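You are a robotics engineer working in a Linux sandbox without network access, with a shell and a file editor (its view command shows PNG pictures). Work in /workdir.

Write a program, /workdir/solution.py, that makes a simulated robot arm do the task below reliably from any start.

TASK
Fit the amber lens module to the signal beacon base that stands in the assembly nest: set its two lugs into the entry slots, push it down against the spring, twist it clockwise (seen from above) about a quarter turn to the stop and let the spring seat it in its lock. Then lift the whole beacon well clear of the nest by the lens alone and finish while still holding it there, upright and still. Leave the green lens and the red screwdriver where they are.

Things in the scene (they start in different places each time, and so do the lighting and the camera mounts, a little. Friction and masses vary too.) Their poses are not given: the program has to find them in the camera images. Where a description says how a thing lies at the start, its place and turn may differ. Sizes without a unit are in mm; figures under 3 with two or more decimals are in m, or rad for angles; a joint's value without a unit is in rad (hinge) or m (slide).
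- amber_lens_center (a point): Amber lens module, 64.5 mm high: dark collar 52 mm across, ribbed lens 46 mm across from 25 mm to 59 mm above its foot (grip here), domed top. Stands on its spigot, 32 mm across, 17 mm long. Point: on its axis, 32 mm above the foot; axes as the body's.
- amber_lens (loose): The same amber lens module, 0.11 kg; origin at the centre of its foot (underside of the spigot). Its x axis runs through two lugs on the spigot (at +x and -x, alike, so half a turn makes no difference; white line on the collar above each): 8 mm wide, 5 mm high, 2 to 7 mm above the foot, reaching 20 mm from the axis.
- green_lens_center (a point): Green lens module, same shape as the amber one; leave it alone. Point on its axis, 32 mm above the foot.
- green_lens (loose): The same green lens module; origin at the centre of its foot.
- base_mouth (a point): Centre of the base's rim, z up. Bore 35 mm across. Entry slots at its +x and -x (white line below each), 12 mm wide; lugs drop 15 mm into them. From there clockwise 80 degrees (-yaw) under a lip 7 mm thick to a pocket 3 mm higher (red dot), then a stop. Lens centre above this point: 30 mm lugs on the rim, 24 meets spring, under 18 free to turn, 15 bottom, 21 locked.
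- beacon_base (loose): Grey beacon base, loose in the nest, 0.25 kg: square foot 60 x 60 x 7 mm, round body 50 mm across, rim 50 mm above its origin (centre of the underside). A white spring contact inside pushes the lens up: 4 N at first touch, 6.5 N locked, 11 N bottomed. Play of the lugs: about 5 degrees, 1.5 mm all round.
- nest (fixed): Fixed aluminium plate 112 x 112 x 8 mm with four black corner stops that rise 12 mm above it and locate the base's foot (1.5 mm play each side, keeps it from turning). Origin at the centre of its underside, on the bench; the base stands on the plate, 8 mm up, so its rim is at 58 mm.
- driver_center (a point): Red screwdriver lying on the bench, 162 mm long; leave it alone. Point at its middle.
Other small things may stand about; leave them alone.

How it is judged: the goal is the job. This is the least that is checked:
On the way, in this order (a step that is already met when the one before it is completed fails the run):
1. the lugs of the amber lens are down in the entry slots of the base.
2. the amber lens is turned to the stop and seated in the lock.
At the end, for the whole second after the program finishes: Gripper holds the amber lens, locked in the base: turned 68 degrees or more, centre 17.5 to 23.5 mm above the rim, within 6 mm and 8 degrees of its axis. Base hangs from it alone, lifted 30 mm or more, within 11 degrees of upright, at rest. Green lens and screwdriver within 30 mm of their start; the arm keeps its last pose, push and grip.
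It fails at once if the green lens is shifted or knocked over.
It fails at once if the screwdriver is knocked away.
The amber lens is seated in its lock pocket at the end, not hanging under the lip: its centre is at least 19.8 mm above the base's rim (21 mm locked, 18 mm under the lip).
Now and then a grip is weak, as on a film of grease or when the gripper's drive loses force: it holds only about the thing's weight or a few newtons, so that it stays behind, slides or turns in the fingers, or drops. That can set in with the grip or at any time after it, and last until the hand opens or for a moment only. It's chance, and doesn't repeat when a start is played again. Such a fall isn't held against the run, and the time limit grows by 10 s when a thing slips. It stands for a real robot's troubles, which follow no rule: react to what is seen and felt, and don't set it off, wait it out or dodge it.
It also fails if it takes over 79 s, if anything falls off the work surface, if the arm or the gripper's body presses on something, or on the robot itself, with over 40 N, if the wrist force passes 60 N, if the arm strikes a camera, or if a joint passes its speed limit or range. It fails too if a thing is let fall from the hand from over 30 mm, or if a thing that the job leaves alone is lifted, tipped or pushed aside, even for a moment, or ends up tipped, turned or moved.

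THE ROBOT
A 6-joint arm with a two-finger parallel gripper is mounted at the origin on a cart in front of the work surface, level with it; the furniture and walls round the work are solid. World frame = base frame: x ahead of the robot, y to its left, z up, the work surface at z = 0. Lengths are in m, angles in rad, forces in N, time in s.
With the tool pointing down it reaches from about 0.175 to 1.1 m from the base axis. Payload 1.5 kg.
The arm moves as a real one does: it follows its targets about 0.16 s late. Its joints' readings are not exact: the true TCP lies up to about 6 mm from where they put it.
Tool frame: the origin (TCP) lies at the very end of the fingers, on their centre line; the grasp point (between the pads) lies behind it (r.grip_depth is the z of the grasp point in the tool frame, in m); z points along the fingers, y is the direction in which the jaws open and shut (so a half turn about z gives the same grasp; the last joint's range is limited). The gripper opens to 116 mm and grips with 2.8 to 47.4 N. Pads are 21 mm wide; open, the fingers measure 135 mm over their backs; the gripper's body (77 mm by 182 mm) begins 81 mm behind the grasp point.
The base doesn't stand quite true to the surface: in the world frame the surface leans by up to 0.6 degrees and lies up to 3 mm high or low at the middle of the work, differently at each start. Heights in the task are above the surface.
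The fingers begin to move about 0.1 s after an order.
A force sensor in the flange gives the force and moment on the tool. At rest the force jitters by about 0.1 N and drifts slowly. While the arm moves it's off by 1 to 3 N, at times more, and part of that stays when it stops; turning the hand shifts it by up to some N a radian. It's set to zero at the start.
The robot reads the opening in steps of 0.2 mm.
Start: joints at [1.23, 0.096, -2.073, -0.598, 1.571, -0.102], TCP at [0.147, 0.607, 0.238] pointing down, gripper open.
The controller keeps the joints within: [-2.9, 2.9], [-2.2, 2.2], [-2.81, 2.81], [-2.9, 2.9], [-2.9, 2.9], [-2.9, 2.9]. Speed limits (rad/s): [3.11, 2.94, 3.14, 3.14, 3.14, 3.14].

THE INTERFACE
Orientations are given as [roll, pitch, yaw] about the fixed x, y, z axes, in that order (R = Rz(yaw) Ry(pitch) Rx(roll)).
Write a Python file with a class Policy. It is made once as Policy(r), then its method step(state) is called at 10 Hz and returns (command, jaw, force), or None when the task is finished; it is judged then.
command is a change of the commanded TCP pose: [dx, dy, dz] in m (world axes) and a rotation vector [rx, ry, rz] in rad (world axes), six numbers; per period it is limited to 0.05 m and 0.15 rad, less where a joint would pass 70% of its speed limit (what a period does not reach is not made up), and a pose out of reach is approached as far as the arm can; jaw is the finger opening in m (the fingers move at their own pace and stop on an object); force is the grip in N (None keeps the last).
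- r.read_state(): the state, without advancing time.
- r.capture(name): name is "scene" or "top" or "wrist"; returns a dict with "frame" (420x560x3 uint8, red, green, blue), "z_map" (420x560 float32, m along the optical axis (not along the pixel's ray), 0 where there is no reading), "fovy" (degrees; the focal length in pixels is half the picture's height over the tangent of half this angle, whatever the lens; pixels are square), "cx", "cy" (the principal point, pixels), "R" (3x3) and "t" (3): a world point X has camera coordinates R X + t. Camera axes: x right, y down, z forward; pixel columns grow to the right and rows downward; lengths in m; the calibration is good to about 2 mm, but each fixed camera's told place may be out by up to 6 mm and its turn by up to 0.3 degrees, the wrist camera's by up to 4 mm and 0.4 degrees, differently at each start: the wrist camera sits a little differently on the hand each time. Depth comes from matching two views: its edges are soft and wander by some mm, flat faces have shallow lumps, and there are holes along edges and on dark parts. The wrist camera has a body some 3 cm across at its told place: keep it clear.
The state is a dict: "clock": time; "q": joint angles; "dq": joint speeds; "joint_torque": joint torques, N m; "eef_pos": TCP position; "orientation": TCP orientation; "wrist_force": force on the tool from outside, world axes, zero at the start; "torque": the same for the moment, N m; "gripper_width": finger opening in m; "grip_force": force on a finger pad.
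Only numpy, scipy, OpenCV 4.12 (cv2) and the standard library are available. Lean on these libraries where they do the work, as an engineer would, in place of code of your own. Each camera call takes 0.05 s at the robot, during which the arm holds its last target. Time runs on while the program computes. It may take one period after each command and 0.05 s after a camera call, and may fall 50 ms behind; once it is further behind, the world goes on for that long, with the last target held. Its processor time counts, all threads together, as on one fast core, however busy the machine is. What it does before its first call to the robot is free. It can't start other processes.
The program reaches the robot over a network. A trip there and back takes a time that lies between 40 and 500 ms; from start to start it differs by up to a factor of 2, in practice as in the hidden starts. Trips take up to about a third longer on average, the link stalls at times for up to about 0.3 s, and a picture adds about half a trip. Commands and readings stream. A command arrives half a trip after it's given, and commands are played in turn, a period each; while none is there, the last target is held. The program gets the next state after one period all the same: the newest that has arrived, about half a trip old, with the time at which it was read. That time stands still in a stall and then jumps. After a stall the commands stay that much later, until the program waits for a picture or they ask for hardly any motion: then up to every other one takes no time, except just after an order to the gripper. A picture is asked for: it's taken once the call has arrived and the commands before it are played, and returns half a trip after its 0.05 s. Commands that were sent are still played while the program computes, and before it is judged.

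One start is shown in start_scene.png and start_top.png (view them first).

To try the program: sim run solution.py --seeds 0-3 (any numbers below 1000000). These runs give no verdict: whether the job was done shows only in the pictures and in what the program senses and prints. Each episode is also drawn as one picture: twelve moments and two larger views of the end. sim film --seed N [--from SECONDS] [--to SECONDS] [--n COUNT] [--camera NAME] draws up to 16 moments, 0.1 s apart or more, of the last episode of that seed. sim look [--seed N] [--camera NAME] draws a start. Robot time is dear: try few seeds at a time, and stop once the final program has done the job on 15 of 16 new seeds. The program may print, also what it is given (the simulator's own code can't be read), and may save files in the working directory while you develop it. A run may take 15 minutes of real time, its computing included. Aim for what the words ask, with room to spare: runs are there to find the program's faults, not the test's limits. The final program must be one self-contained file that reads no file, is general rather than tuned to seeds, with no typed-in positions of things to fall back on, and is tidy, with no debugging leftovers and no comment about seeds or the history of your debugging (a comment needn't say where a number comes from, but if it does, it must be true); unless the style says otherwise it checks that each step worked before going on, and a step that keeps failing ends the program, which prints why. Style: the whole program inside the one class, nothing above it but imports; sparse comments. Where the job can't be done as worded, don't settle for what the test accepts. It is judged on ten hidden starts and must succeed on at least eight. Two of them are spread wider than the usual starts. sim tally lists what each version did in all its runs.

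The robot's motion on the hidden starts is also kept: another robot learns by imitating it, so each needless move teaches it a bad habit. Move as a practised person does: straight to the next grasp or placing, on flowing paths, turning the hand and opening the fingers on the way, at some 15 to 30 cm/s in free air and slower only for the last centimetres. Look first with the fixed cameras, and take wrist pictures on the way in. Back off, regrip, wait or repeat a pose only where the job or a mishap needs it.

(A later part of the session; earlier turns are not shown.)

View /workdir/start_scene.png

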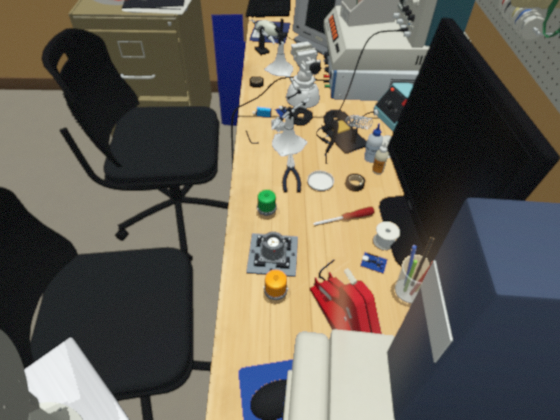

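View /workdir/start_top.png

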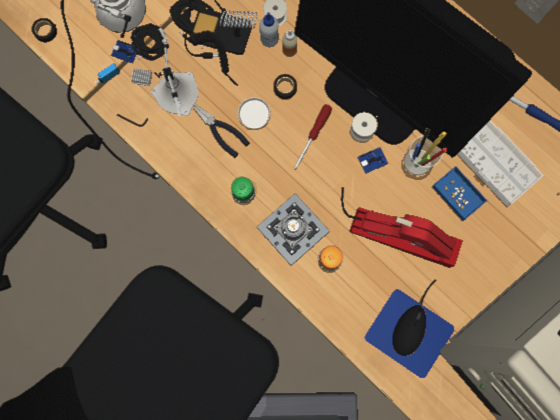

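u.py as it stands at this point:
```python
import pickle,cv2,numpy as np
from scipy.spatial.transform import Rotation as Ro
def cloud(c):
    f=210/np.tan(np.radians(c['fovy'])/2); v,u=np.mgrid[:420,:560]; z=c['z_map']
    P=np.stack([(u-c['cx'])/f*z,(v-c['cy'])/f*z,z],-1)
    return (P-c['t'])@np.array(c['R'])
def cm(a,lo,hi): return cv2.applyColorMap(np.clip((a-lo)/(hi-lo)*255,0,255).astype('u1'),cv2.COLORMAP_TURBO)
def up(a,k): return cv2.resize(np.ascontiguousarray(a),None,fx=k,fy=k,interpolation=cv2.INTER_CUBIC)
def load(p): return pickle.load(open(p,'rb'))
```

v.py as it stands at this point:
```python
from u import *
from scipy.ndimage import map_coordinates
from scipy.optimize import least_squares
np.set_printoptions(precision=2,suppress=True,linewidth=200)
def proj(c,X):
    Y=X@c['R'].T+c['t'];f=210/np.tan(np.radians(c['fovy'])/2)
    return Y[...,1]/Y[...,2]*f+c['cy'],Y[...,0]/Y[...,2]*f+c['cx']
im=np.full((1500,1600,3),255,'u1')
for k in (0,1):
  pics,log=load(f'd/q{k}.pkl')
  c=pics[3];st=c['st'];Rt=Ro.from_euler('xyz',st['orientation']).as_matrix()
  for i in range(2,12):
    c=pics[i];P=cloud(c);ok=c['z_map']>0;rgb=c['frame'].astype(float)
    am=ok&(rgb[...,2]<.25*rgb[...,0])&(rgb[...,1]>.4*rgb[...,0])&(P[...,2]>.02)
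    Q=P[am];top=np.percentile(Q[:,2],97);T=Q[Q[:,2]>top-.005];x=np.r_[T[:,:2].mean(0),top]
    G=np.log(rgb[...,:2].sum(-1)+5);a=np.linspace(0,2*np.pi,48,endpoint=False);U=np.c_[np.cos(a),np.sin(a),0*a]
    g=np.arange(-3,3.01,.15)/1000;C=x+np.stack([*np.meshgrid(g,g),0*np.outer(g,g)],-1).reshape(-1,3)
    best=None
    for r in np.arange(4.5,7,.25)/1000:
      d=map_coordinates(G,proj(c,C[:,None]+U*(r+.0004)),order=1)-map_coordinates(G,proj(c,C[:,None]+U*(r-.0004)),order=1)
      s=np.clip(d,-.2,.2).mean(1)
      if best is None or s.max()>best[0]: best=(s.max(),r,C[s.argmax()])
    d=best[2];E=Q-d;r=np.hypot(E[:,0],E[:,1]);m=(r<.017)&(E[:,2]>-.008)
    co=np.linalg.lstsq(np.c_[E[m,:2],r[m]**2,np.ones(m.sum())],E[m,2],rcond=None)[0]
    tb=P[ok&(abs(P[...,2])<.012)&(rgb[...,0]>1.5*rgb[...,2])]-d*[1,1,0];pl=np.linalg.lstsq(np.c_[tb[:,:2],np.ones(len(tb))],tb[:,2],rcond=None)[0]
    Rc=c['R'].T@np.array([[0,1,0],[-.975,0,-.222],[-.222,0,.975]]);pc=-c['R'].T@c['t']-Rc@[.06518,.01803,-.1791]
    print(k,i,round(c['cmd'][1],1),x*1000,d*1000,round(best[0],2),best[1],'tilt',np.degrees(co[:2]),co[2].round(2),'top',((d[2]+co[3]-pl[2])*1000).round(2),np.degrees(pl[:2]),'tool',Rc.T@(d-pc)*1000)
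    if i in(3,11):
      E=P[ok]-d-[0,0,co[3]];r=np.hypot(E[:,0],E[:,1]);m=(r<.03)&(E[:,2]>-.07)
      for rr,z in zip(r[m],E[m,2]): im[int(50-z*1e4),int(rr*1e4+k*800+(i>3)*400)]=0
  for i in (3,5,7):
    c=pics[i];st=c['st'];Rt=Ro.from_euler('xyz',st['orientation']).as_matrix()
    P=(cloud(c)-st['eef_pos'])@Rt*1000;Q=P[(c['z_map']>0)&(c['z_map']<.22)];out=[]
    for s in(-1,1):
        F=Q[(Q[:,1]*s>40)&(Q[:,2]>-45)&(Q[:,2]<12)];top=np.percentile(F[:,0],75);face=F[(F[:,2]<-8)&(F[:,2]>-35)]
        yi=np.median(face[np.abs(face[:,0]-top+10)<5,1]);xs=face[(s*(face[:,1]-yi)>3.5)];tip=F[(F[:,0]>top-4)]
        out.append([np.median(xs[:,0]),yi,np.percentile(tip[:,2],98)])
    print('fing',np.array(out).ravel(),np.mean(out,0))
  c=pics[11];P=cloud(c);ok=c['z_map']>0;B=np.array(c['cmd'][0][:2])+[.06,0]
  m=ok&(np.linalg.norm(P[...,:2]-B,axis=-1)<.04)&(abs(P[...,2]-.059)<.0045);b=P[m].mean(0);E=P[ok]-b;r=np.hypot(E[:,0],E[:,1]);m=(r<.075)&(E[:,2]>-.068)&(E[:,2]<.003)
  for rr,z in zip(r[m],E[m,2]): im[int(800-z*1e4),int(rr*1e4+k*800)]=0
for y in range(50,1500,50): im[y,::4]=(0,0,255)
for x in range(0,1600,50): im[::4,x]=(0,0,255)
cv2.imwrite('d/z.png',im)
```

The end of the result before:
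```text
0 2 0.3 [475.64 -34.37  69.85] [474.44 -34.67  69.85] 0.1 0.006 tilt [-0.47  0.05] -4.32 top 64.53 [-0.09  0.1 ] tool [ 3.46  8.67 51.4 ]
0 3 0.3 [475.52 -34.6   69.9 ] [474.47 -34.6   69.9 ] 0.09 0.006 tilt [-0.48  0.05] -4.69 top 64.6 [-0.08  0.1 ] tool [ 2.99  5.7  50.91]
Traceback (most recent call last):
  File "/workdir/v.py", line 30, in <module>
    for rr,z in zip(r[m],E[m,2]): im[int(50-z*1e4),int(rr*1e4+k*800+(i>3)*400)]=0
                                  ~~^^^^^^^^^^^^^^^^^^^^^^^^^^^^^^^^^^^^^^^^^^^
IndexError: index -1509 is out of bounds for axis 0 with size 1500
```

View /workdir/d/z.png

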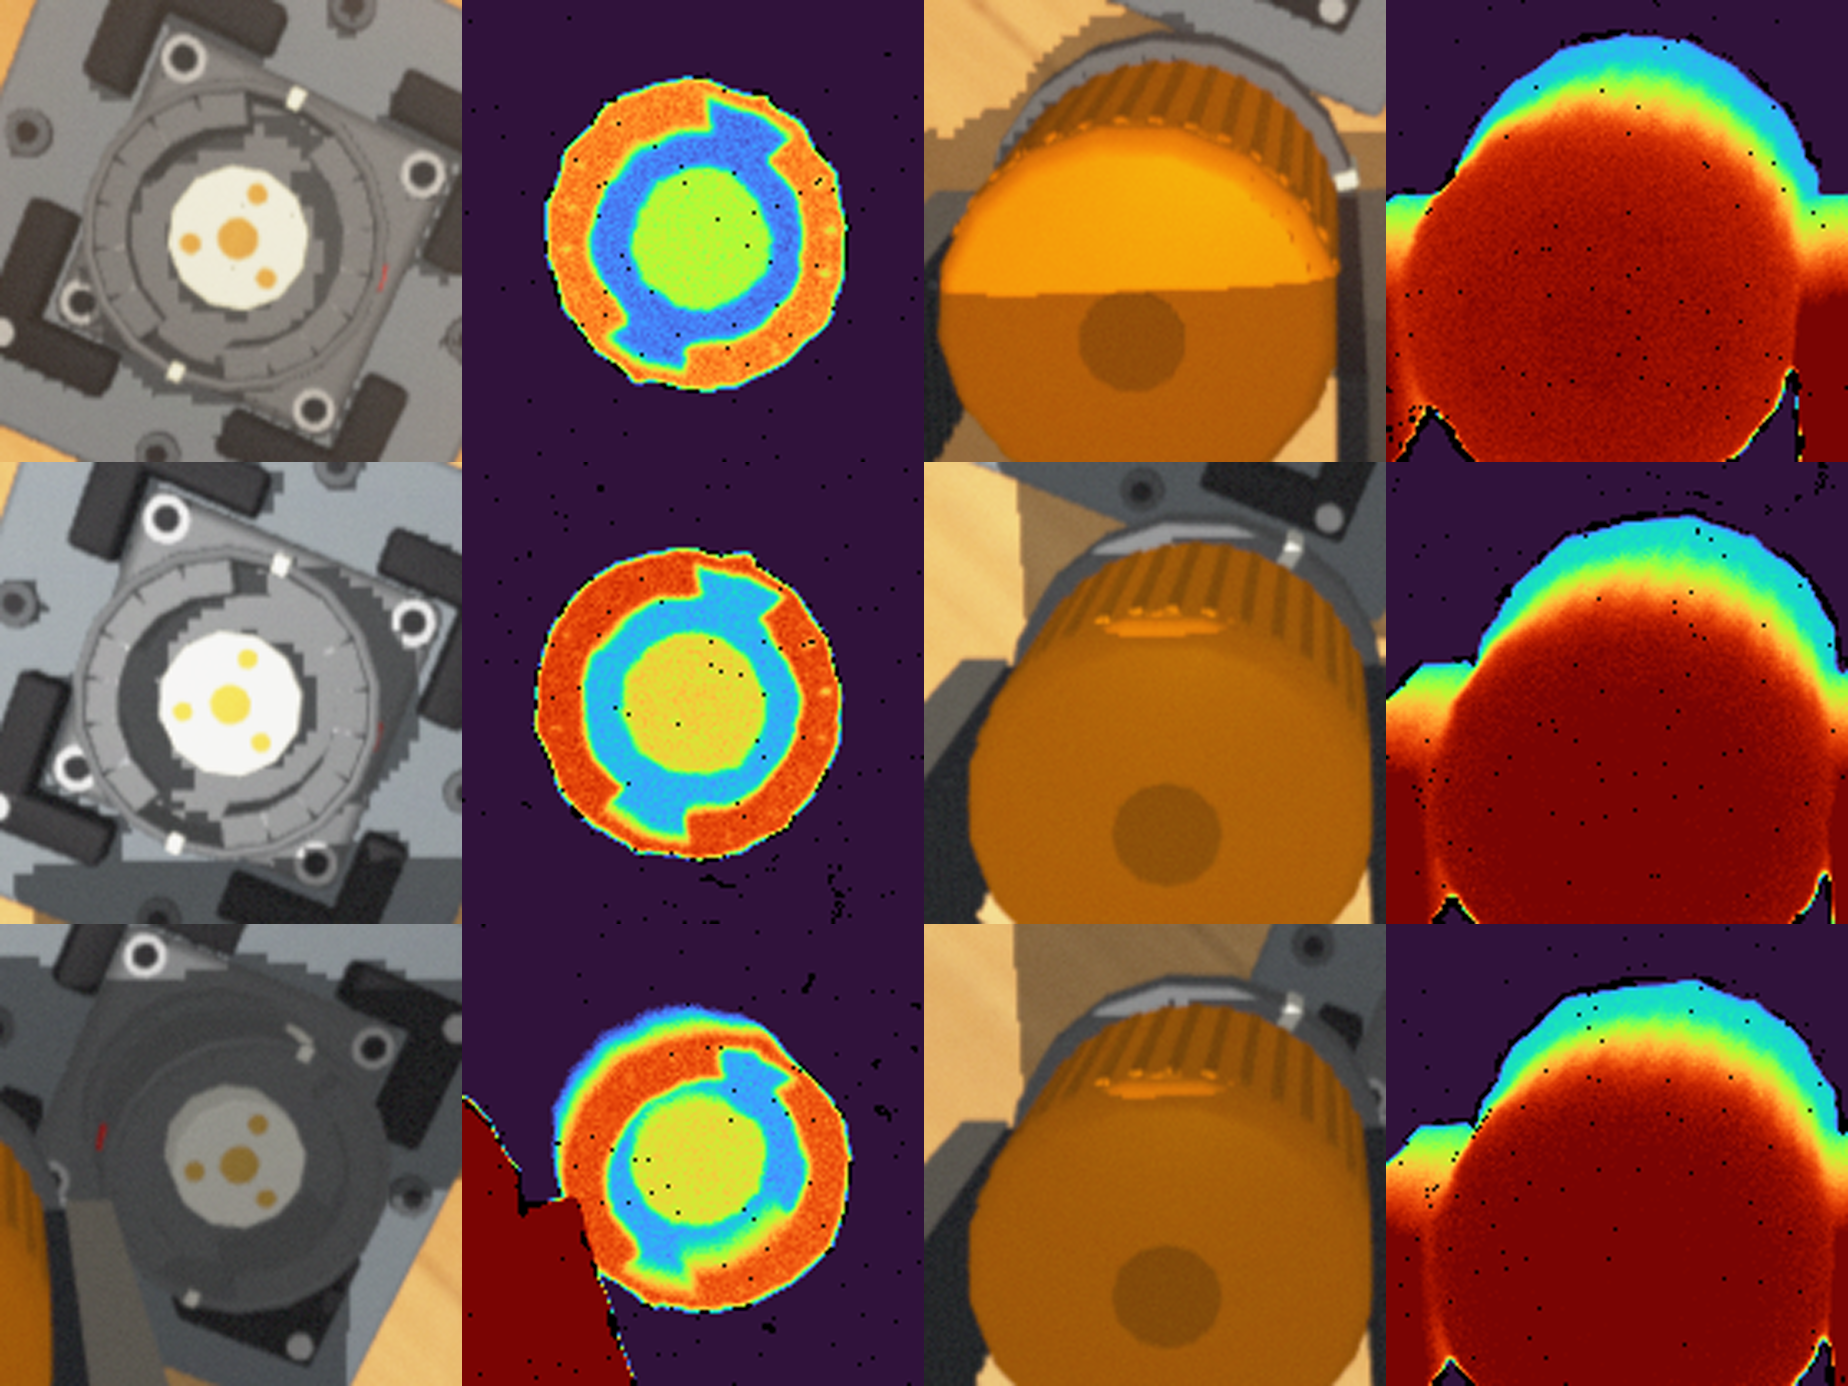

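```bash
cd /workdir; sed -i 's/m=(r<.03)&(E\[:,2\]>-.07)/m=(r<.03)\&(E[:,2]>-.07)\&(E[:,2]<.004)/' v.py; python3 v.py
```

View /workdir/d/z.png

```text
0 2 0.3 [475.64 -34.37  69.85] [474.44 -34.67  69.85] 0.1 0.006 tilt [-0.47  0.05] -4.32 top 64.53 [-0.09  0.1 ] tool [ 3.46  8.67 51.4 ]
0 3 0.3 [475.52 -34.6   69.9 ] [474.47 -34.6   69.9 ] 0.09 0.006 tilt [-0.48  0.05] -4.69 top 64.6 [-0.08  0.1 ] tool [ 2.99  5.7  50.91]
0 4 -1.3 [480.96 -36.73  69.62] [480.81 -35.08  69.62] 0.09 0.00625 tilt [0.1  0.54] -4.61 top 64.58 [0.06 0.09] tool [ 7.16 -8.97 16.43]
0 5 1.9 [473.93 -39.61  69.61] [474.23 -41.26  69.61] 0.09 0.00625 tilt [ 0.03 -0.24] -5.2 top 64.65 [-0.09 -0.03] tool [-12.38   1.57  15.76]
0 6 0.3 [475.73 -34.55  69.63] [474.38 -34.85  69.63] 0.14 0.006 tilt [-0.49  0.2 ] -4.7 top 64.6 [-0.06  0.11] tool [ 3.07  6.27 15.96]
0 7 0.3 [476.11 -34.77  69.18] [474.46 -35.07  69.18] 0.16 0.006 tilt [-0.59 -0.07] -4.83 top 64.61 [-0.06  0.11] tool [  2.47   5.89 -37.82]
0 8 0.3 [473.17 -25.27  69.18] [471.37 -25.42  69.18] 0.17 0.006 tilt [-0.34  0.11] -4.73 top 64.61 [-0.05  0.12] tool [  2.93  -4.02 -38.51]
0 9 0.3 [468.26 -24.38 145.08] [466.46 -24.38 145.08] 0.17 0.006 tilt [-0.72  0.1 ] -4.73 top 139.92 [-0.06  0.11] tool [  2.93  -4.08 -38.53]
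0 10 0.0 [629.72  41.4  151.32] [627.92  41.85 151.32] 0.16 0.006 tilt [-0.23  0.16] -4.54 top 147.04 [-0.14  0.22] tool [  3.01  -4.05 -38.43]
0 11 0.0 [636.22  45.14 149.45] [634.42  45.59 149.45] 0.17 0.006 tilt [-0.42  0.12] -4.51 top 145.15 [-0.14  0.22] tool [  3.    -4.06 -38.49]
fing [  7.81 -62.05  -3.55   8.17  53.38  -1.89] [ 7.99 -4.34 -2.72]
fing [  7.85 -61.99  -2.52   7.9   53.55  -2.11] [ 7.87 -4.22 -2.32]
fing [  8.03 -62.01  -0.57  78.77 112.    11.61] [43.4  25.    5.52]
1 2 0.3 [621.32 167.32  72.68] [619.82 167.02  72.68] 0.12 0.00575 tilt [0.26 1.19] -5.16 top 64.8 [0.22 0.85] tool [ 2.32 -1.73 48.69]
1 3 0.3 [621.09 167.16  72.67] [619.74 167.01  72.67] 0.11 0.006 tilt [0.07 0.76] -5.12 top 64.79 [0.22 0.84] tool [ 0.65 -4.25 48.29]
1 4 -1.3 [622.53 168.26  72.46] [622.08 169.76  72.46] 0.14 0.00575 tilt [0.85 0.87] -5.02 top 64.76 [0.66 0.63] tool [-7.33 -3.25 13.54]
1 5 1.9 [622.58 166.01  72.45] [622.73 164.21  72.45] 0.08 0.006 tilt [0.04 0.21] -4.74 top 64.83 [0.15 0.35] tool [ 0.25  2.78 13.25]
1 6 0.3 [621.47 166.89  72.49] [619.82 166.74  72.49] 0.13 0.006 tilt [-0.01  0.71] -4.77 top 64.73 [0.22 0.85] tool [ 1.37 -4.43 12.84]
1 7 0.3 [622.   166.5   72.26] [619.9  166.2   72.26] 0.15 0.006 tilt [-0.09  0.86] -4.87 top 64.74 [0.22 0.85] tool [  0.58  -4.08 -41.31]
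1 8 0.3 [622.87 163.16  72.19] [620.77 162.56  72.19] 0.16 0.006 tilt [-0.03  0.89] -4.76 top 64.71 [0.21 0.86] tool [  0.41   0.17 -41.24]
1 9 0.3 [618.68 162.49 149.44] [616.58 162.04 149.44] 0.16 0.006 tilt [-0.3   0.77] -4.73 top 141.69 [0.2  0.85] tool [  0.46   0.07 -41.26]
1 10 0.0 [539.34  -6.47 152.46] [537.09  -6.32 152.46] 0.16 0.006 tilt [0.36 0.78] -4.89 top 145.81 [0.39 0.76] tool [  0.36   0.1  -41.25]
1 11 0.0 [536.04 -12.82 151.87] [533.79 -12.67 151.87] 0.16 0.006 tilt [0.33 0.79] -4.75 top 145.24 [0.4  0.76] tool [  0.36   0.08 -41.27]
fing [  7.2  -58.55  -2.66   7.53  57.09  -3.21] [ 7.37 -0.73 -2.93]
fing [  7.18 -57.75  -1.38   7.44  57.97  -1.97] [ 7.31  0.11 -1.68]
fing [  6.98 -58.05  -3.07   7.45  57.58  10.97] [ 7.22 -0.23  3.95]
```

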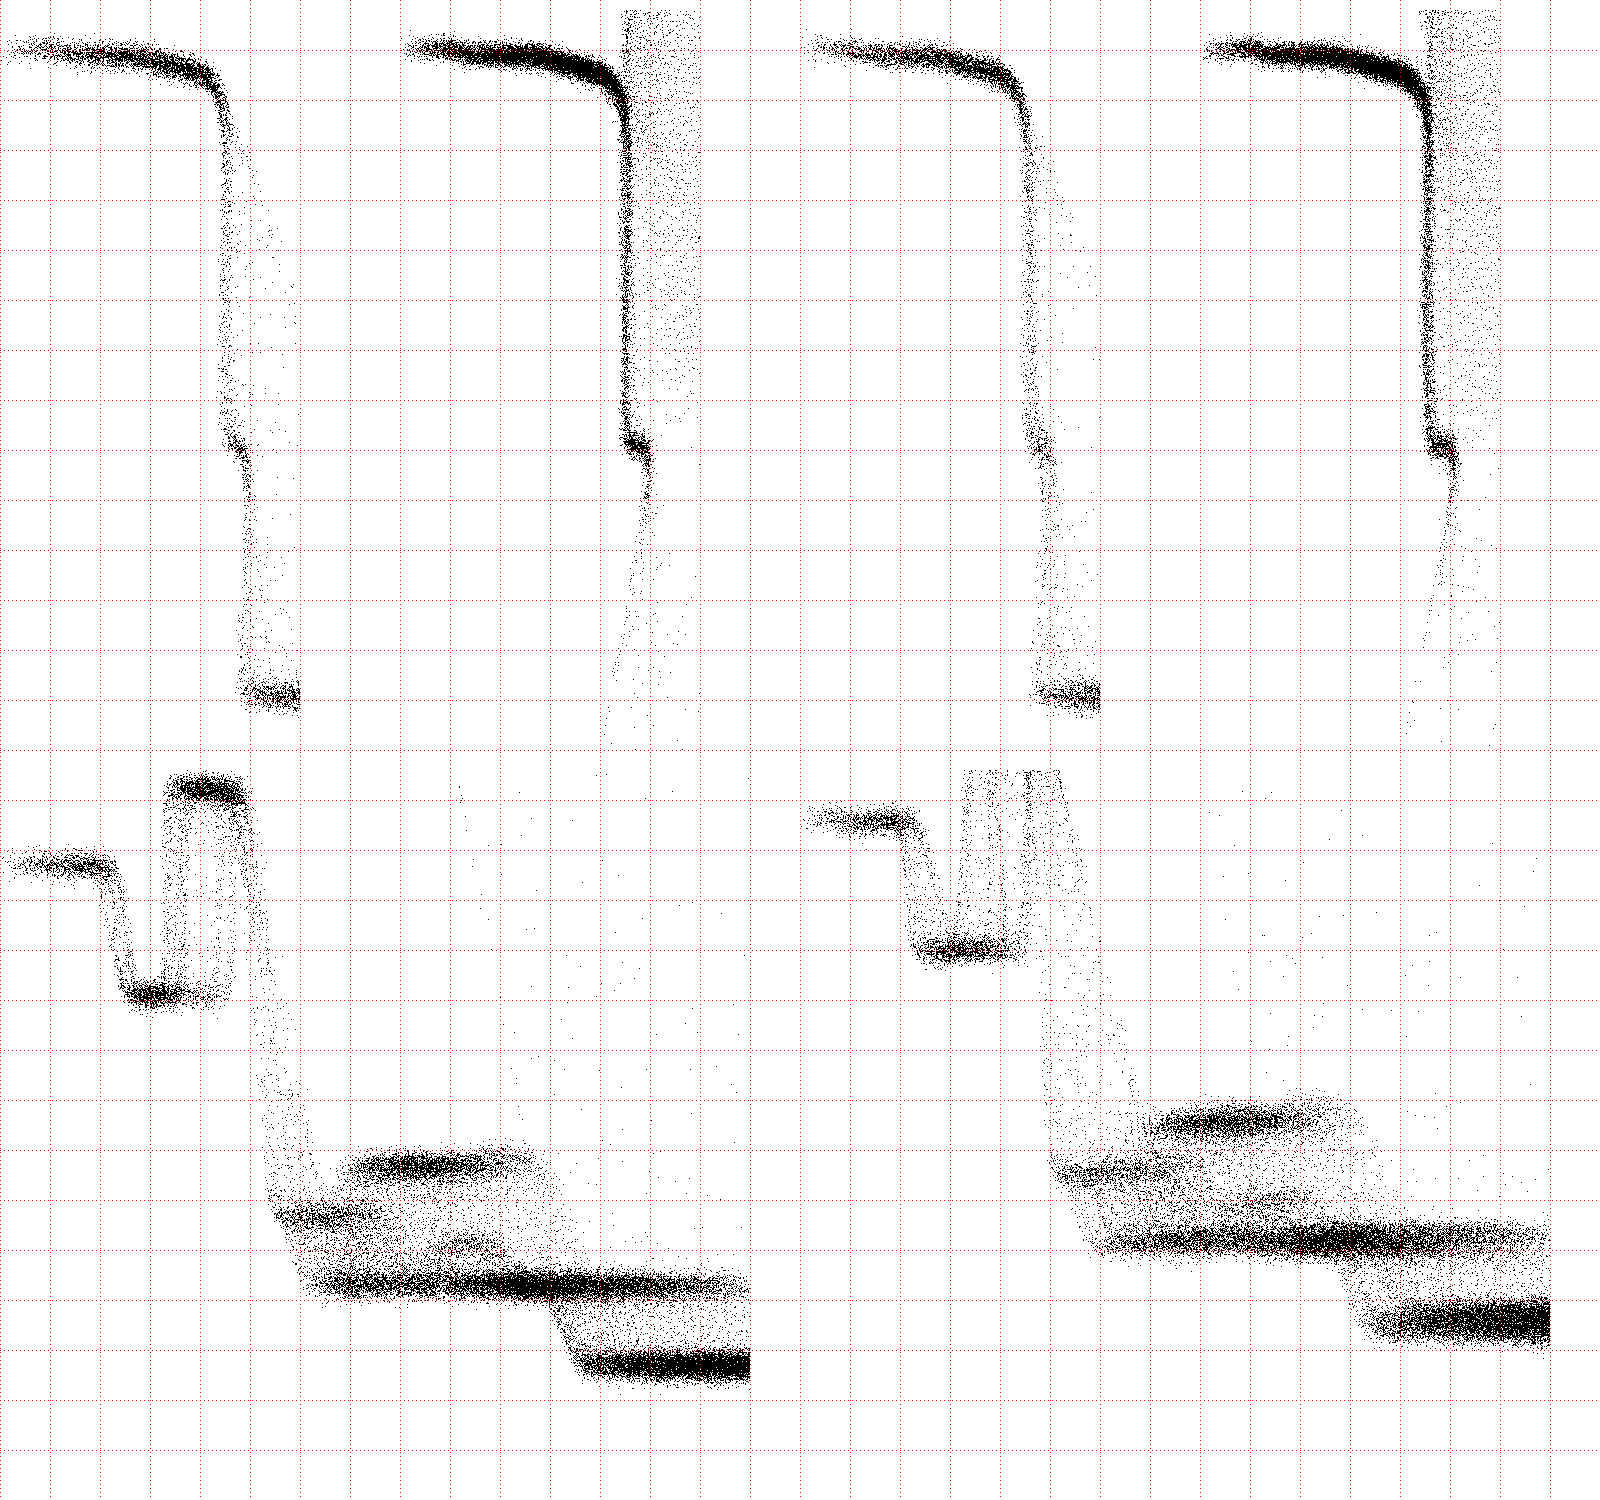

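```bash
cd /workdir; cat > head.txt <<'E'
import cv2
import numpy as np
from scipy.ndimage import gaussian_filter1d, map_coordinates
from scipy.optimize import least_squares
from scipy.spatial.transform import Rotation


class Policy:
    """Fits the amber lens to the beacon base and lifts the beacon by it.

    A hand pose is [x, y, z, tilt about x, tilt about y, yaw], untilted when it points down.
    A lens is (centre, axis, lug direction or None); the base is (mouth, axis, slot yaw).
    """

    UP = np.array([0.0, 0.0, 1.0])
E
cat > see.txt <<'E'

    # ---- geometry

    @staticmethod
    def heading(angle):
        return np.stack([np.cos(angle), np.sin(angle), np.zeros_like(angle)], -1)

    @staticmethod
    def bearing(v):
        return np.arctan2(v[1], v[0])

    @staticmethod
    def wrap(angle, period=2 * np.pi):
        return (angle + period / 2) % period - period / 2

    @staticmethod
    def unit(v):
        return v / np.linalg.norm(v)

    @staticmethod
    def attitude(pose):
        return Rotation.from_rotvec([pose[3], pose[4], 0]) * Rotation.from_euler("xyz", [np.pi, 0, pose[5]])

    @staticmethod
    def swing(a, b):
        """Shortest rotation that takes direction a to direction b."""
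        return Rotation.align_vectors([b], [a])[0]

    # ---- pictures

    def develop(self, shot, shift=0.0):
        """Adds world points and colour channels to a picture; shift corrects the camera's place."""
        pic = dict(shot, R=np.array(shot["R"], float))
        depth = pic["z_map"]
        pic["f"] = depth.shape[0] / 2 / np.tan(np.radians(pic["fovy"]) / 2)
        pic["eye"] = -pic["R"].T @ pic["t"] + shift
        v, u = np.indices(depth.shape, dtype=np.float32)
        rays = np.dstack([(u - pic["cx"]) / pic["f"] * depth, (v - pic["cy"]) / pic["f"] * depth, depth])
        pic["xyz"] = cv2.transform(rays.astype(np.float32), np.c_[pic["R"].T, pic["eye"]])
        pic["ok"] = depth > 0
        hue, pic["sat"], _ = cv2.split(cv2.cvtColor(pic["frame"], cv2.COLOR_RGB2HSV))
        pic["amber"] = pic["ok"] & (hue >= 8) & (hue <= 32) & (pic["sat"] > 140)
        pic["blue"] = pic["frame"][..., 2].astype(np.float32)
        return pic

    @staticmethod
    def sample(pic, layer, points, order=1):
        """Values of an image layer where the world points appear."""
        c = (points - pic["eye"]) @ pic["R"].T
        at = [c[..., 1] / c[..., 2] * pic["f"] + pic["cy"], c[..., 0] / c[..., 2] * pic["f"] + pic["cx"]]
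        return map_coordinates(layer, at, output=float, order=order, mode="nearest")

    def fit_bench(self, pic, near):
        """Bench plane round a place, as the coefficients of z = a x + b y + c."""
        p = pic["xyz"][::4, ::4][pic["ok"][::4, ::4]].astype(float)
        p = p[(np.abs(p[:, 2]) < 0.02) & (np.linalg.norm(p[:, :2] - near[:2], axis=1) < 0.3)]
        rows = np.c_[p[:, :2], np.ones(len(p))]
        plane = np.array([0, 0, np.percentile(p[:, 2], 35)])
        for band in (0.005, 0.003, 0.002):
            on = np.abs(rows @ plane - p[:, 2]) < band
            plane = np.linalg.lstsq(rows[on], p[on, 2], rcond=None)[0]
        return plane

    def bench_z(self, p):
        return p[..., :2] @ self.bench[:2] + self.bench[2]

    def bench_normal(self):
        return self.unit(np.r_[-self.bench[:2], 1])

    def survey(self, pic):
        """Rough lens and base from the top camera; keeps the bench plane and what stands on it."""
        on_bench = pic["xyz"][pic["ok"] & (np.abs(pic["xyz"][..., 2]) < 0.01)]
        self.bench = self.fit_bench(pic, np.median(on_bench[::20], axis=0))
        height = np.where(pic["ok"], pic["xyz"][..., 2] - self.bench_z(pic["xyz"]), 0).astype(np.float32)
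        height = cv2.medianBlur(height, 3)
        self.clutter = pic["xyz"][::2, ::2][(pic["ok"] & (height > 0.008))[::2, ::2]].astype(float)
        disc = cv2.getStructuringElement(cv2.MORPH_ELLIPSE, (11, 11))
        posts = cv2.morphologyEx(np.uint8((height > 0.036) & (height < 0.08)), cv2.MORPH_OPEN, disc)
        count, labels, stats, _ = cv2.connectedComponentsWithStats(posts)
        lenses, bases = [], []
        for i in range(1, count):
            blob = (labels == i) & pic["ok"]
            width = 2 * np.sqrt(stats[i, cv2.CC_STAT_AREA] / np.pi) * np.median(pic["z_map"][blob]) / pic["f"]
            if not 0.034 < width < 0.068:
                continue
            tall = np.percentile(height[blob], 80)
            top = pic["xyz"][blob & (height > tall - 0.012)].astype(float).mean(0)
            share = pic["amber"][blob].mean()
            if share > 0.5:
                lenses.append((share - 10 * abs(tall - 0.063) - 10 * abs(width - 0.048), top))
            else:
                bases.append(self.match_nest(pic, top))
        if not lenses:
            raise RuntimeError("the amber lens is not in the top camera's picture")
        if not bases or max(b[0] for b in bases) < 25:
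            raise RuntimeError("the nest is not in the top camera's picture")
        _, mouth, yaw = max(bases, key=lambda b: b[0])
        marks = self.heading(yaw + np.arange(4) * np.pi / 2 + np.linspace(-0.08, 0.08, 5)[:, None])
        white = np.max([self.sample(pic, pic["blue"], mouth + r * marks) for r in (0.023, 0.0245)], axis=(0, 1))
        yaw += np.pi / 2 * (white[1] + white[3] > white[0] + white[2])
        centre = max(lenses, key=lambda b: b[0])[1]
        centre[2] = self.bench_z(centre) + 0.032
        return (centre, self.UP, self.find_lugs(pic, centre, self.UP)), (mouth, self.UP, yaw)

    def match_nest(self, pic, near):
        """(contrast, mouth, yaw) of the best grey square against the wood round a place."""
        along = np.linspace(-0.048, 0.048, 9)
        steps = np.arange(-0.004, 0.0041, 0.002)
        centres = np.array([[near[0] + a, near[1] + b, self.bench_z(near) + 0.008] for a in steps for b in steps])
        yaws = np.radians(np.arange(0, 90, 2))
        sides = yaws[:, None, None] + np.arange(4)[:, None] * np.pi / 2
        out, side = self.heading(sides), self.heading(sides + np.pi / 2) * along[:, None]
        outside, inside = (self.sample(pic, pic["sat"], centres[:, None, None, None] + out * r + side)
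                           for r in (0.059, 0.053))
        score = np.clip(outside - inside, -90, 90).mean((2, 3))
        i, j = np.unravel_index(score.argmax(), score.shape)
        return score[i, j], centres[i] + 0.05 * self.UP, yaws[j]

    def calibrate(self, shot, state):
        """Finds the wrist camera's true place on the hand from the open fingers in its picture."""
        pic = self.develop(shot)
        hand = Rotation.from_euler("xyz", state["orientation"]).as_matrix()
        self.mount = pic["R"] @ hand, (pic["eye"] - state["eef_pos"]) @ hand
        p = (pic["xyz"][pic["ok"]] - state["eef_pos"]) @ hand
        p = p[(p[:, 2] > -0.035) & (p[:, 2] < 0.012) & (np.abs(p[:, 0]) < 0.02)]
        seen = []
        for side in (-1, 1):
            finger = p[np.abs(side * p[:, 1] - state["gripper_width"] / 2) < 0.015]
            if len(finger) < 200:
                raise RuntimeError("the wrist camera does not show the fingers")
            edge = np.percentile(finger[:, 0], 75)
            face = finger[finger[:, 2] < -0.008]
            pad = np.median(face[np.abs(face[:, 0] - edge + 0.01) < 0.005, 1])
            flank = np.median(face[side * (face[:, 1] - pad) > 0.0035, 0])
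            tip = np.percentile(finger[finger[:, 0] > edge - 0.004, 2], 99)
            seen.append([flank, pad, tip])
        self.mount_error = np.mean(seen, axis=0) - [0.010, 0, 0]

    def wrist_picture(self, shot):
        """Corrected wrist picture, with the hand's pose at the moment it was taken."""
        R = np.array(shot["R"], float)
        hand = R.T @ self.mount[0]
        pic = self.develop(shot, -hand @ self.mount_error)
        pic["hand"], pic["tcp"] = hand, -R.T @ shot["t"] - hand @ self.mount[1]
        return pic

    @staticmethod
    def lens_distance(points, centre, axis):
        """Signed distance from the amber part of a lens: a cylinder with a rounded, shallow dome."""
        z = (points - centre) @ axis
        r = np.linalg.norm(points - centre - z[:, None] * axis, axis=1)
        a, b = r - 0.0191, z + 4.8 * r ** 2 - 0.029
        return np.hypot(np.maximum(a, 0), np.maximum(b, 0)) + np.minimum(np.maximum(a, b), 0) - 0.0035

    def amber_points(self, pic, near, reach):
        """Points of the largest amber patch that stands above the bench round a place."""
        xyz = pic["xyz"]
        mask = pic["amber"] & (xyz[..., 2] - self.bench_z(xyz) > 0.012) & (xyz[..., 2] < near[2] + 0.05)
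        mask &= np.hypot(xyz[..., 0] - near[0], xyz[..., 1] - near[1]) < reach
        count, labels, stats, _ = cv2.connectedComponentsWithStats(np.uint8(mask))
        if count < 2:
            return np.empty((0, 3))
        return xyz[labels == 1 + stats[1:, cv2.CC_STAT_AREA].argmax()].astype(float)

    def fit_lens(self, points, centre, axis):
        """(share of the points that fit, centre, axis) from a first guess."""
        points = points[::len(points) // 900 + 1]
        across = self.swing(self.UP, axis).as_matrix()[:, :2]

        def unpack(x):
            return centre + x[:3] / 1000, self.unit(axis + across @ x[3:] / 30)

        fit = least_squares(lambda x: 1000 * self.lens_distance(points, *unpack(x)), np.zeros(5),
                            loss="soft_l1", f_scale=0.4, max_nfev=15, xtol=1e-3, ftol=1e-4)
        return (np.mean(np.abs(fit.fun) < 1.2), *unpack(fit.x))

    def find_lens(self, pic, near, reach=0.05):
        """The lens, dome up, in a wrist picture, or None."""
        points = self.amber_points(pic, near, reach)
        if len(points) < 1200:
            return None
        dome = points[points[:, 2] > np.percentile(points[:, 2], 90) - 0.006]
        share, centre, axis = self.fit_lens(points, dome.mean(0) - 0.031 * self.UP, self.UP)
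        if share < 0.8 or axis[2] < 0.8:
            return None
        return centre, axis, self.find_lugs(pic, centre, axis)

    def find_lugs(self, pic, centre, axis):
        """Direction of the white line on the collar, or None if neither line shows."""
        out = self.swing(self.UP, axis).apply(self.heading(np.radians(np.arange(360.0))))
        ridges = []
        for radius, z in ((0.0238, -0.007), (0.0248, -0.007), (0.0258, -0.0075), (0.026, -0.011)):
            ring = centre + radius * out + z * axis
            white = self.sample(pic, pic["blue"], ring) * (self.sample(pic, pic["sat"], ring) < 90)
            flanks = self.sample(pic, pic["blue"], ring)
            ridge = white - np.maximum(np.roll(flanks, 8), np.roll(flanks, -8))
            ridges.append(np.maximum(ridge, 0) * (out @ self.unit(pic["eye"] - centre) > -0.08))
        score = gaussian_filter1d(np.mean(ridges, axis=0), 2, mode="wrap")
        self.lug_score = score
        best = score.argmax()
        if score[best] < 10:
            return None
        around = np.arange(best - 6, best + 7) % 360
        return self.unit(score[around] @ out[around])

    def find_base(self, pic, near):
        """The empty base in a wrist picture, or None."""
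        axis, z = self.bench_normal(), pic["xyz"][..., 2]
        level = self.bench_z(near) + 0.058
        steps = np.arange(-45, 46) / 1000
        grid = np.dstack([*np.meshgrid(near[0] + steps, near[1] + steps, indexing="ij"), np.full((91, 91), level)])
        relief = self.sample(pic, z, grid, 0) - level
        relief = np.where(relief > 0.006, -0.01, np.maximum(relief, -0.02))
        r = np.hypot(*np.mgrid[-28:29, -28:29])
        model = np.select([r < 11.5, r < 17.5, r < 25], [-0.008, -0.02, 0], -0.02)
        match = cv2.matchTemplate(np.float32(relief * 1000), np.float32(model * 1000), cv2.TM_CCOEFF_NORMED)
        if match.max() < 0.5:
            return None
        i, j = np.unravel_index(match.argmax(), match.shape)
        mouth = grid[i + 28, j + 28]
        angles = np.radians(np.arange(360.0))
        out = self.swing(self.UP, axis).apply(self.heading(angles))
        rim = self.sample(pic, z, mouth + 0.021 * out, 0) - level
        mouth = mouth + np.median(rim[np.abs(rim) < 0.004]) * self.UP

        # The gold stud in the middle of the white contact marks the axis.
        steps = np.arange(-12, 13) / 5000
        shifts = np.array([[a, b, 0] for a in steps for b in steps])
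        stud = (mouth - 0.008 * axis + shifts)[:, None]
        log_blue = np.log(pic["blue"] + 10)
        edge = sum(sign * self.sample(pic, log_blue, stud + radius * out[::15])
                   for sign, radius in ((1, 0.0036), (-1, 0.0028), (1, 0.004), (-1, 0.0024)))
        mouth = mouth + shifts[edge.mean(1).argmax()]

        # The slots show in the depth; the white lines give their exact direction.
        sunk = self.sample(pic, z, mouth + 0.0195 * out, 0) < mouth[2] - 0.005
        yaw = np.angle(np.sum(sunk * np.exp(2j * angles))) / 2
        line = self.sample(pic, pic["blue"], mouth + 0.024 * out)
        line = np.maximum(line - np.maximum(np.roll(line, 8), np.roll(line, -8)), 0) ** 2
        off = self.wrap(angles - yaw, np.pi)
        line *= np.abs(off) < 0.2
        self.base_dbg = match.max(), edge.mean(1).max(), np.degrees(yaw), line.max() ** .5, shifts[edge.mean(1).argmax()] * 1000
        if line.max() > 20 ** 2:
            yaw += line @ off / line.sum()
        return mouth, axis, yaw
E
cat head.txt see.txt > perc.py; cat > v.py <<'E'
from u import *
import time
from perc import Policy
np.set_printoptions(precision=2,suppress=True,linewidth=200)
for i in range(6):
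    d=load(f'd/p{i}.pkl');s=Policy();t=time.time();L,B=s.survey(s.develop(d['top']));t1=time.time();s.calibrate(d['wrist'],d['st'])
    print(i,L[0]*1000,None if L[2] is None else np.degrees(s.bearing(L[2]))%180,s.lug_score.max(),B[0]*1000,np.degrees(B[2]),s.mount_error*1000,t1-t,time.time()-t1)
for k in (0,1):
  pics,log=load(f'd/q{k}.pkl');d=load(f'd/p{1-k}.pkl');s=Policy();s.calibrate(d['wrist'],d['st']);L,B=s.survey(s.develop(pics[0]))
  for i in range(2,14):
    t=time.time();pic=s.wrist_picture(pics[i]);s.bench=s.fit_bench(pic,pic['tcp']);t1=time.time()
    l=s.find_lens(pic,L[0] if i<9 else pic['tcp']);t2=time.time()
    sc=s.lug_score;b=sc.argmax();o=np.roll(sc,-b)[15:165].max(),np.roll(sc,-b)[195:345].max()
    print(k,i,l[0]*1000,np.degrees(l[1]-s.bench_normal())[:2],None if l[2] is None else round(np.degrees(s.bearing(l[2]))%180,1),sc.max().round(),max(o).round(),(l[0]-pic['tcp'])@pic['hand']*1000,((l[0][2]-s.bench_z(l[0]))*1000).round(2),np.array([t1-t,t2-t1]))
    if i>9:
      b=s.find_base(pic,B[0]);print('   base',b and (b[0]*1000,np.degrees(b[2]),s.base_dbg,(b[0][2]-s.bench_z(b[0]))*1000),time.time()-t2)
E
OMP_NUM_THREADS=1 python3 v.py
```

```text
0 [620.48 162.15  36.46] None 9.247847054975367 [591.32 -13.18  61.49] 156.00000000000003 [-2.64 -0.32  2.75] 0.08728814125061035 0.017455339431762695
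1 [469.26 -30.99  34.12] 122.38686300907075 14.889082652181504 [689.14  41.04  58.94] 154.0 [-1.88 -4.29  0.55] 0.06687283515930176 0.017252206802368164
2 [644.05  56.16  34.72] 61.95746511431631 31.97806487882677 [514.97 -26.07  59.89] 138.00000000000003 [-0.21 -1.48 -0.36] 0.07073163986206055 0.0167233943939209
3 [691.87 167.33  36.67] 107.30270719237781 33.63562360201614 [607.27   1.54  61.72] 116.00000000000001 [-3.27 -0.97  1.45] 0.07616305351257324 0.015158414840698242
4 [698.48  99.62  27.18] None 9.111167843462136 [544.48  39.29  53.21] 124.0 [ 2.67 -0.69  1.04] 0.08163142204284668 0.01569509506225586
5 [480.05  19.2   28.8 ] 78.80825145682289 21.180105536536317 [684.18  13.16  54.19] 114.00000000000001 [ 0.6  -1.54  4.74] 0.07848453521728516 0.015570402145385742
0 2 [477.1  -38.08  37.34] [0.43 0.19] 121.6 66.0 3.0 [ 4.87 12.69 83.89] 31.98 [0.01 0.02]
0 3 [477.12 -38.27  37.38] [ 0.4  -0.26] 121.4 67.0 3.0 [ 4.33  9.95 83.42] 32.02 [0.01 0.02]
0 4 [477.37 -37.9   37.1 ] [ 0.31 -0.47] 122.2 65.0 2.0 [ 8.87 -4.91 48.94] 31.94 [0.01 0.02]
0 5 [477.68 -38.49  37.13] [-0.31 -0.14] 121.8 38.0 2.0 [-10.77   5.63  48.21] 32.03 [0.01 0.02]
0 6 [477.36 -38.22  37.08] [0.73 0.12] 120.9 68.0 3.0 [ 4.85 10.38 48.49] 31.99 [0.01 0.02]
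0 7 [477.15 -38.67  36.68] [0.32 0.15] 121.5 20.0 3.0 [ 3.86 10.07 -5.35] 31.98 [0.01 0.02]
0 8 [474.19 -29.    36.74] [ 0.18 -0.25] 121.9 31.0 3.0 [ 4.51  0.19 -6.08] 32.02 [0.01 0.02]
0 9 [469.14 -28.07 112.56] [ 0.34 -0.38] 121.9 23.0 3.0 [ 4.49  0.29 -6.05] 107.25 [0.01 0.02]
0 10 [629.78  37.56 118.91] [-0.07  0.  ] 104.8 74.0 7.0 [ 4.62  0.24 -6.04] 114.62 [0.01 0.02]
   base (array([698.14,  36.84,  61.67]), np.float64(-24.986253972773895), (np.float32(0.8336536), np.float64(1.4693570318881182), np.float64(-24.241766202377143), np.float64(106.22171163433859), array([ 0. , -0.2,  0. ])), np.float64(57.54367292476144)) 0.008120536804199219
0 11 [636.05  41.22 116.94] [ 0.13 -0.12] 104.1 72.0 4.0 [ 4.55  0.29 -6.01] 112.69 [0.01 0.02]
   base (array([698.14,  36.84,  61.47]), np.float64(-25.086748706501385), (np.float32(0.8241403), np.float64(1.4816553511885677), np.float64(-24.247257136270306), np.float64(104.45972374272495), array([ 0. , -0.2,  0. ])), np.float64(57.3932664745258)) 0.007850170135498047
0 12 [695.42 101.08 116.66] [ 0.41 -0.24] 104.0 81.0 4.0 [ 4.54  0.17 -6.03] 112.78 [0.01 0.02]
   base (array([698.34,  36.84,  61.17]), np.float64(-25.09259668640615), (np.float32(0.8098842), np.float64(1.4547418938698484), np.float64(-24.68609798232906), np.float64(96.14875738864718), array([-0.8, -1.2,  0. ])), np.float64(57.6124604992622)) 0.008739948272705078
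0 13 [695.91  41.11 111.56] [-0.16 -0.26] 103.7 68.0 14.0 [ 4.56  0.19 -6.01] 107.7 [0.01 0.02]
   base (array([701.54,  35.64,  61.26]), np.float64(-39.3154835765064), (np.float32(0.5021817), np.float64(0.7124869440880897), np.float64(-39.3154835765064), np.float64(15.241756235578293), array([ 2.4, -0.4,  0. ])), np.float64(57.42947403861932)) 0.007860660552978516
1 2 [622.49 168.    42.29] [-0.33 -0.66] 166.2 76.0 3.0 [ 5.05 -1.91 79.09] 32.11 [0.01 0.02]
1 3 [622.49 167.97  42.23] [-0.12  0.21] 166.4 75.0 4.0 [ 3.45 -4.4  78.74] 32.02 [0.01 0.01]
1 4 [623.02 167.59  42.09] [-0.29  0.13] 167.8 77.0 8.0 [-5.09 -3.61 43.92] 32.01 [0.01 0.02]
1 5 [622.43 167.08  42.13] [0.39 0.21] 166.8 78.0 3.0 [ 3.    3.2  43.58] 32.1 [0.01 0.02]
1 6 [622.45 167.34  42.12] [0.01 0.49] 167.2 73.0 6.0 [ 4.05 -4.25 43.21] 32.05 [0.01 0.02]
1 7 [622.57 167.16  41.96] [-0.29 -0.1 ] 166.3 68.0 3.0 [  3.32  -4.24 -11.  ] 32.08 [0.01 0.02]
1 8 [623.38 163.51  41.91] [0.08 0.65] 166.4 79.0 4.0 [  3.08  -0.03 -10.95] 32.06 [0.01 0.02]
1 9 [619.07 162.97 119.13] [ 0.59 -0.15] 165.9 68.0 5.0 [  3.18  -0.12 -10.97] 109.07 [0.01 0.01]
1 10 [540.03  -6.13 122.15] [-0.01 -0.11] 149.4 44.0 5.0 [  3.22  -0.1  -10.94] 113.17 [0.01 0.01]
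   base (array([592.12, -10.98,  66.9 ]), np.float64(-22.228674060468695), (np.float32(0.8507514), np.float64(1.4680818872228114), np.float64(-21.928481706088025), np.float64(108.52769683908224), array([-0.2,  0.2,  0. ])), np.float64(57.665883417424396)) 0.0050907135009765625
1 11 [536.69 -12.58 121.57] [-0.23  0.36] 149.1 68.0 5.0 [  3.19  -0.04 -10.97] 112.63 [0.01 0.01]
   base (array([592.12, -11.18,  66.93]), np.float64(-22.040288076110198), (np.float32(0.8496923), np.float64(1.450325857078264), np.float64(-22.48882813401445), np.float64(109.35295584851369), array([-0.2,  0. ,  0. ])), np.float64(57.627394101614215)) 0.005010128021240234
1 12 [596.89  47.27 121.82] [-0.08  0.23] 149.2 64.0 14.0 [  3.25  -0.01 -10.91] 112.45 [0.01 0.01]
   base (array([592.12, -11.18,  66.13]), np.float64(-22.07237042423785), (np.float32(0.76435554), np.float64(1.3472686958591293), np.float64(-21.500000000000004), np.float64(68.50097822151699), array([-1.2, -1. ,  0. ])), np.float64(57.63198900472869)) 0.004873752593994141
1 13 [596.8  -12.73 116.8 ] [ 0.07 -0.33] 148.7 38.0 10.0 [  3.19  -0.1  -10.97] 107.81 [0.01 0.01]
   base None 0.001550912857055664
```

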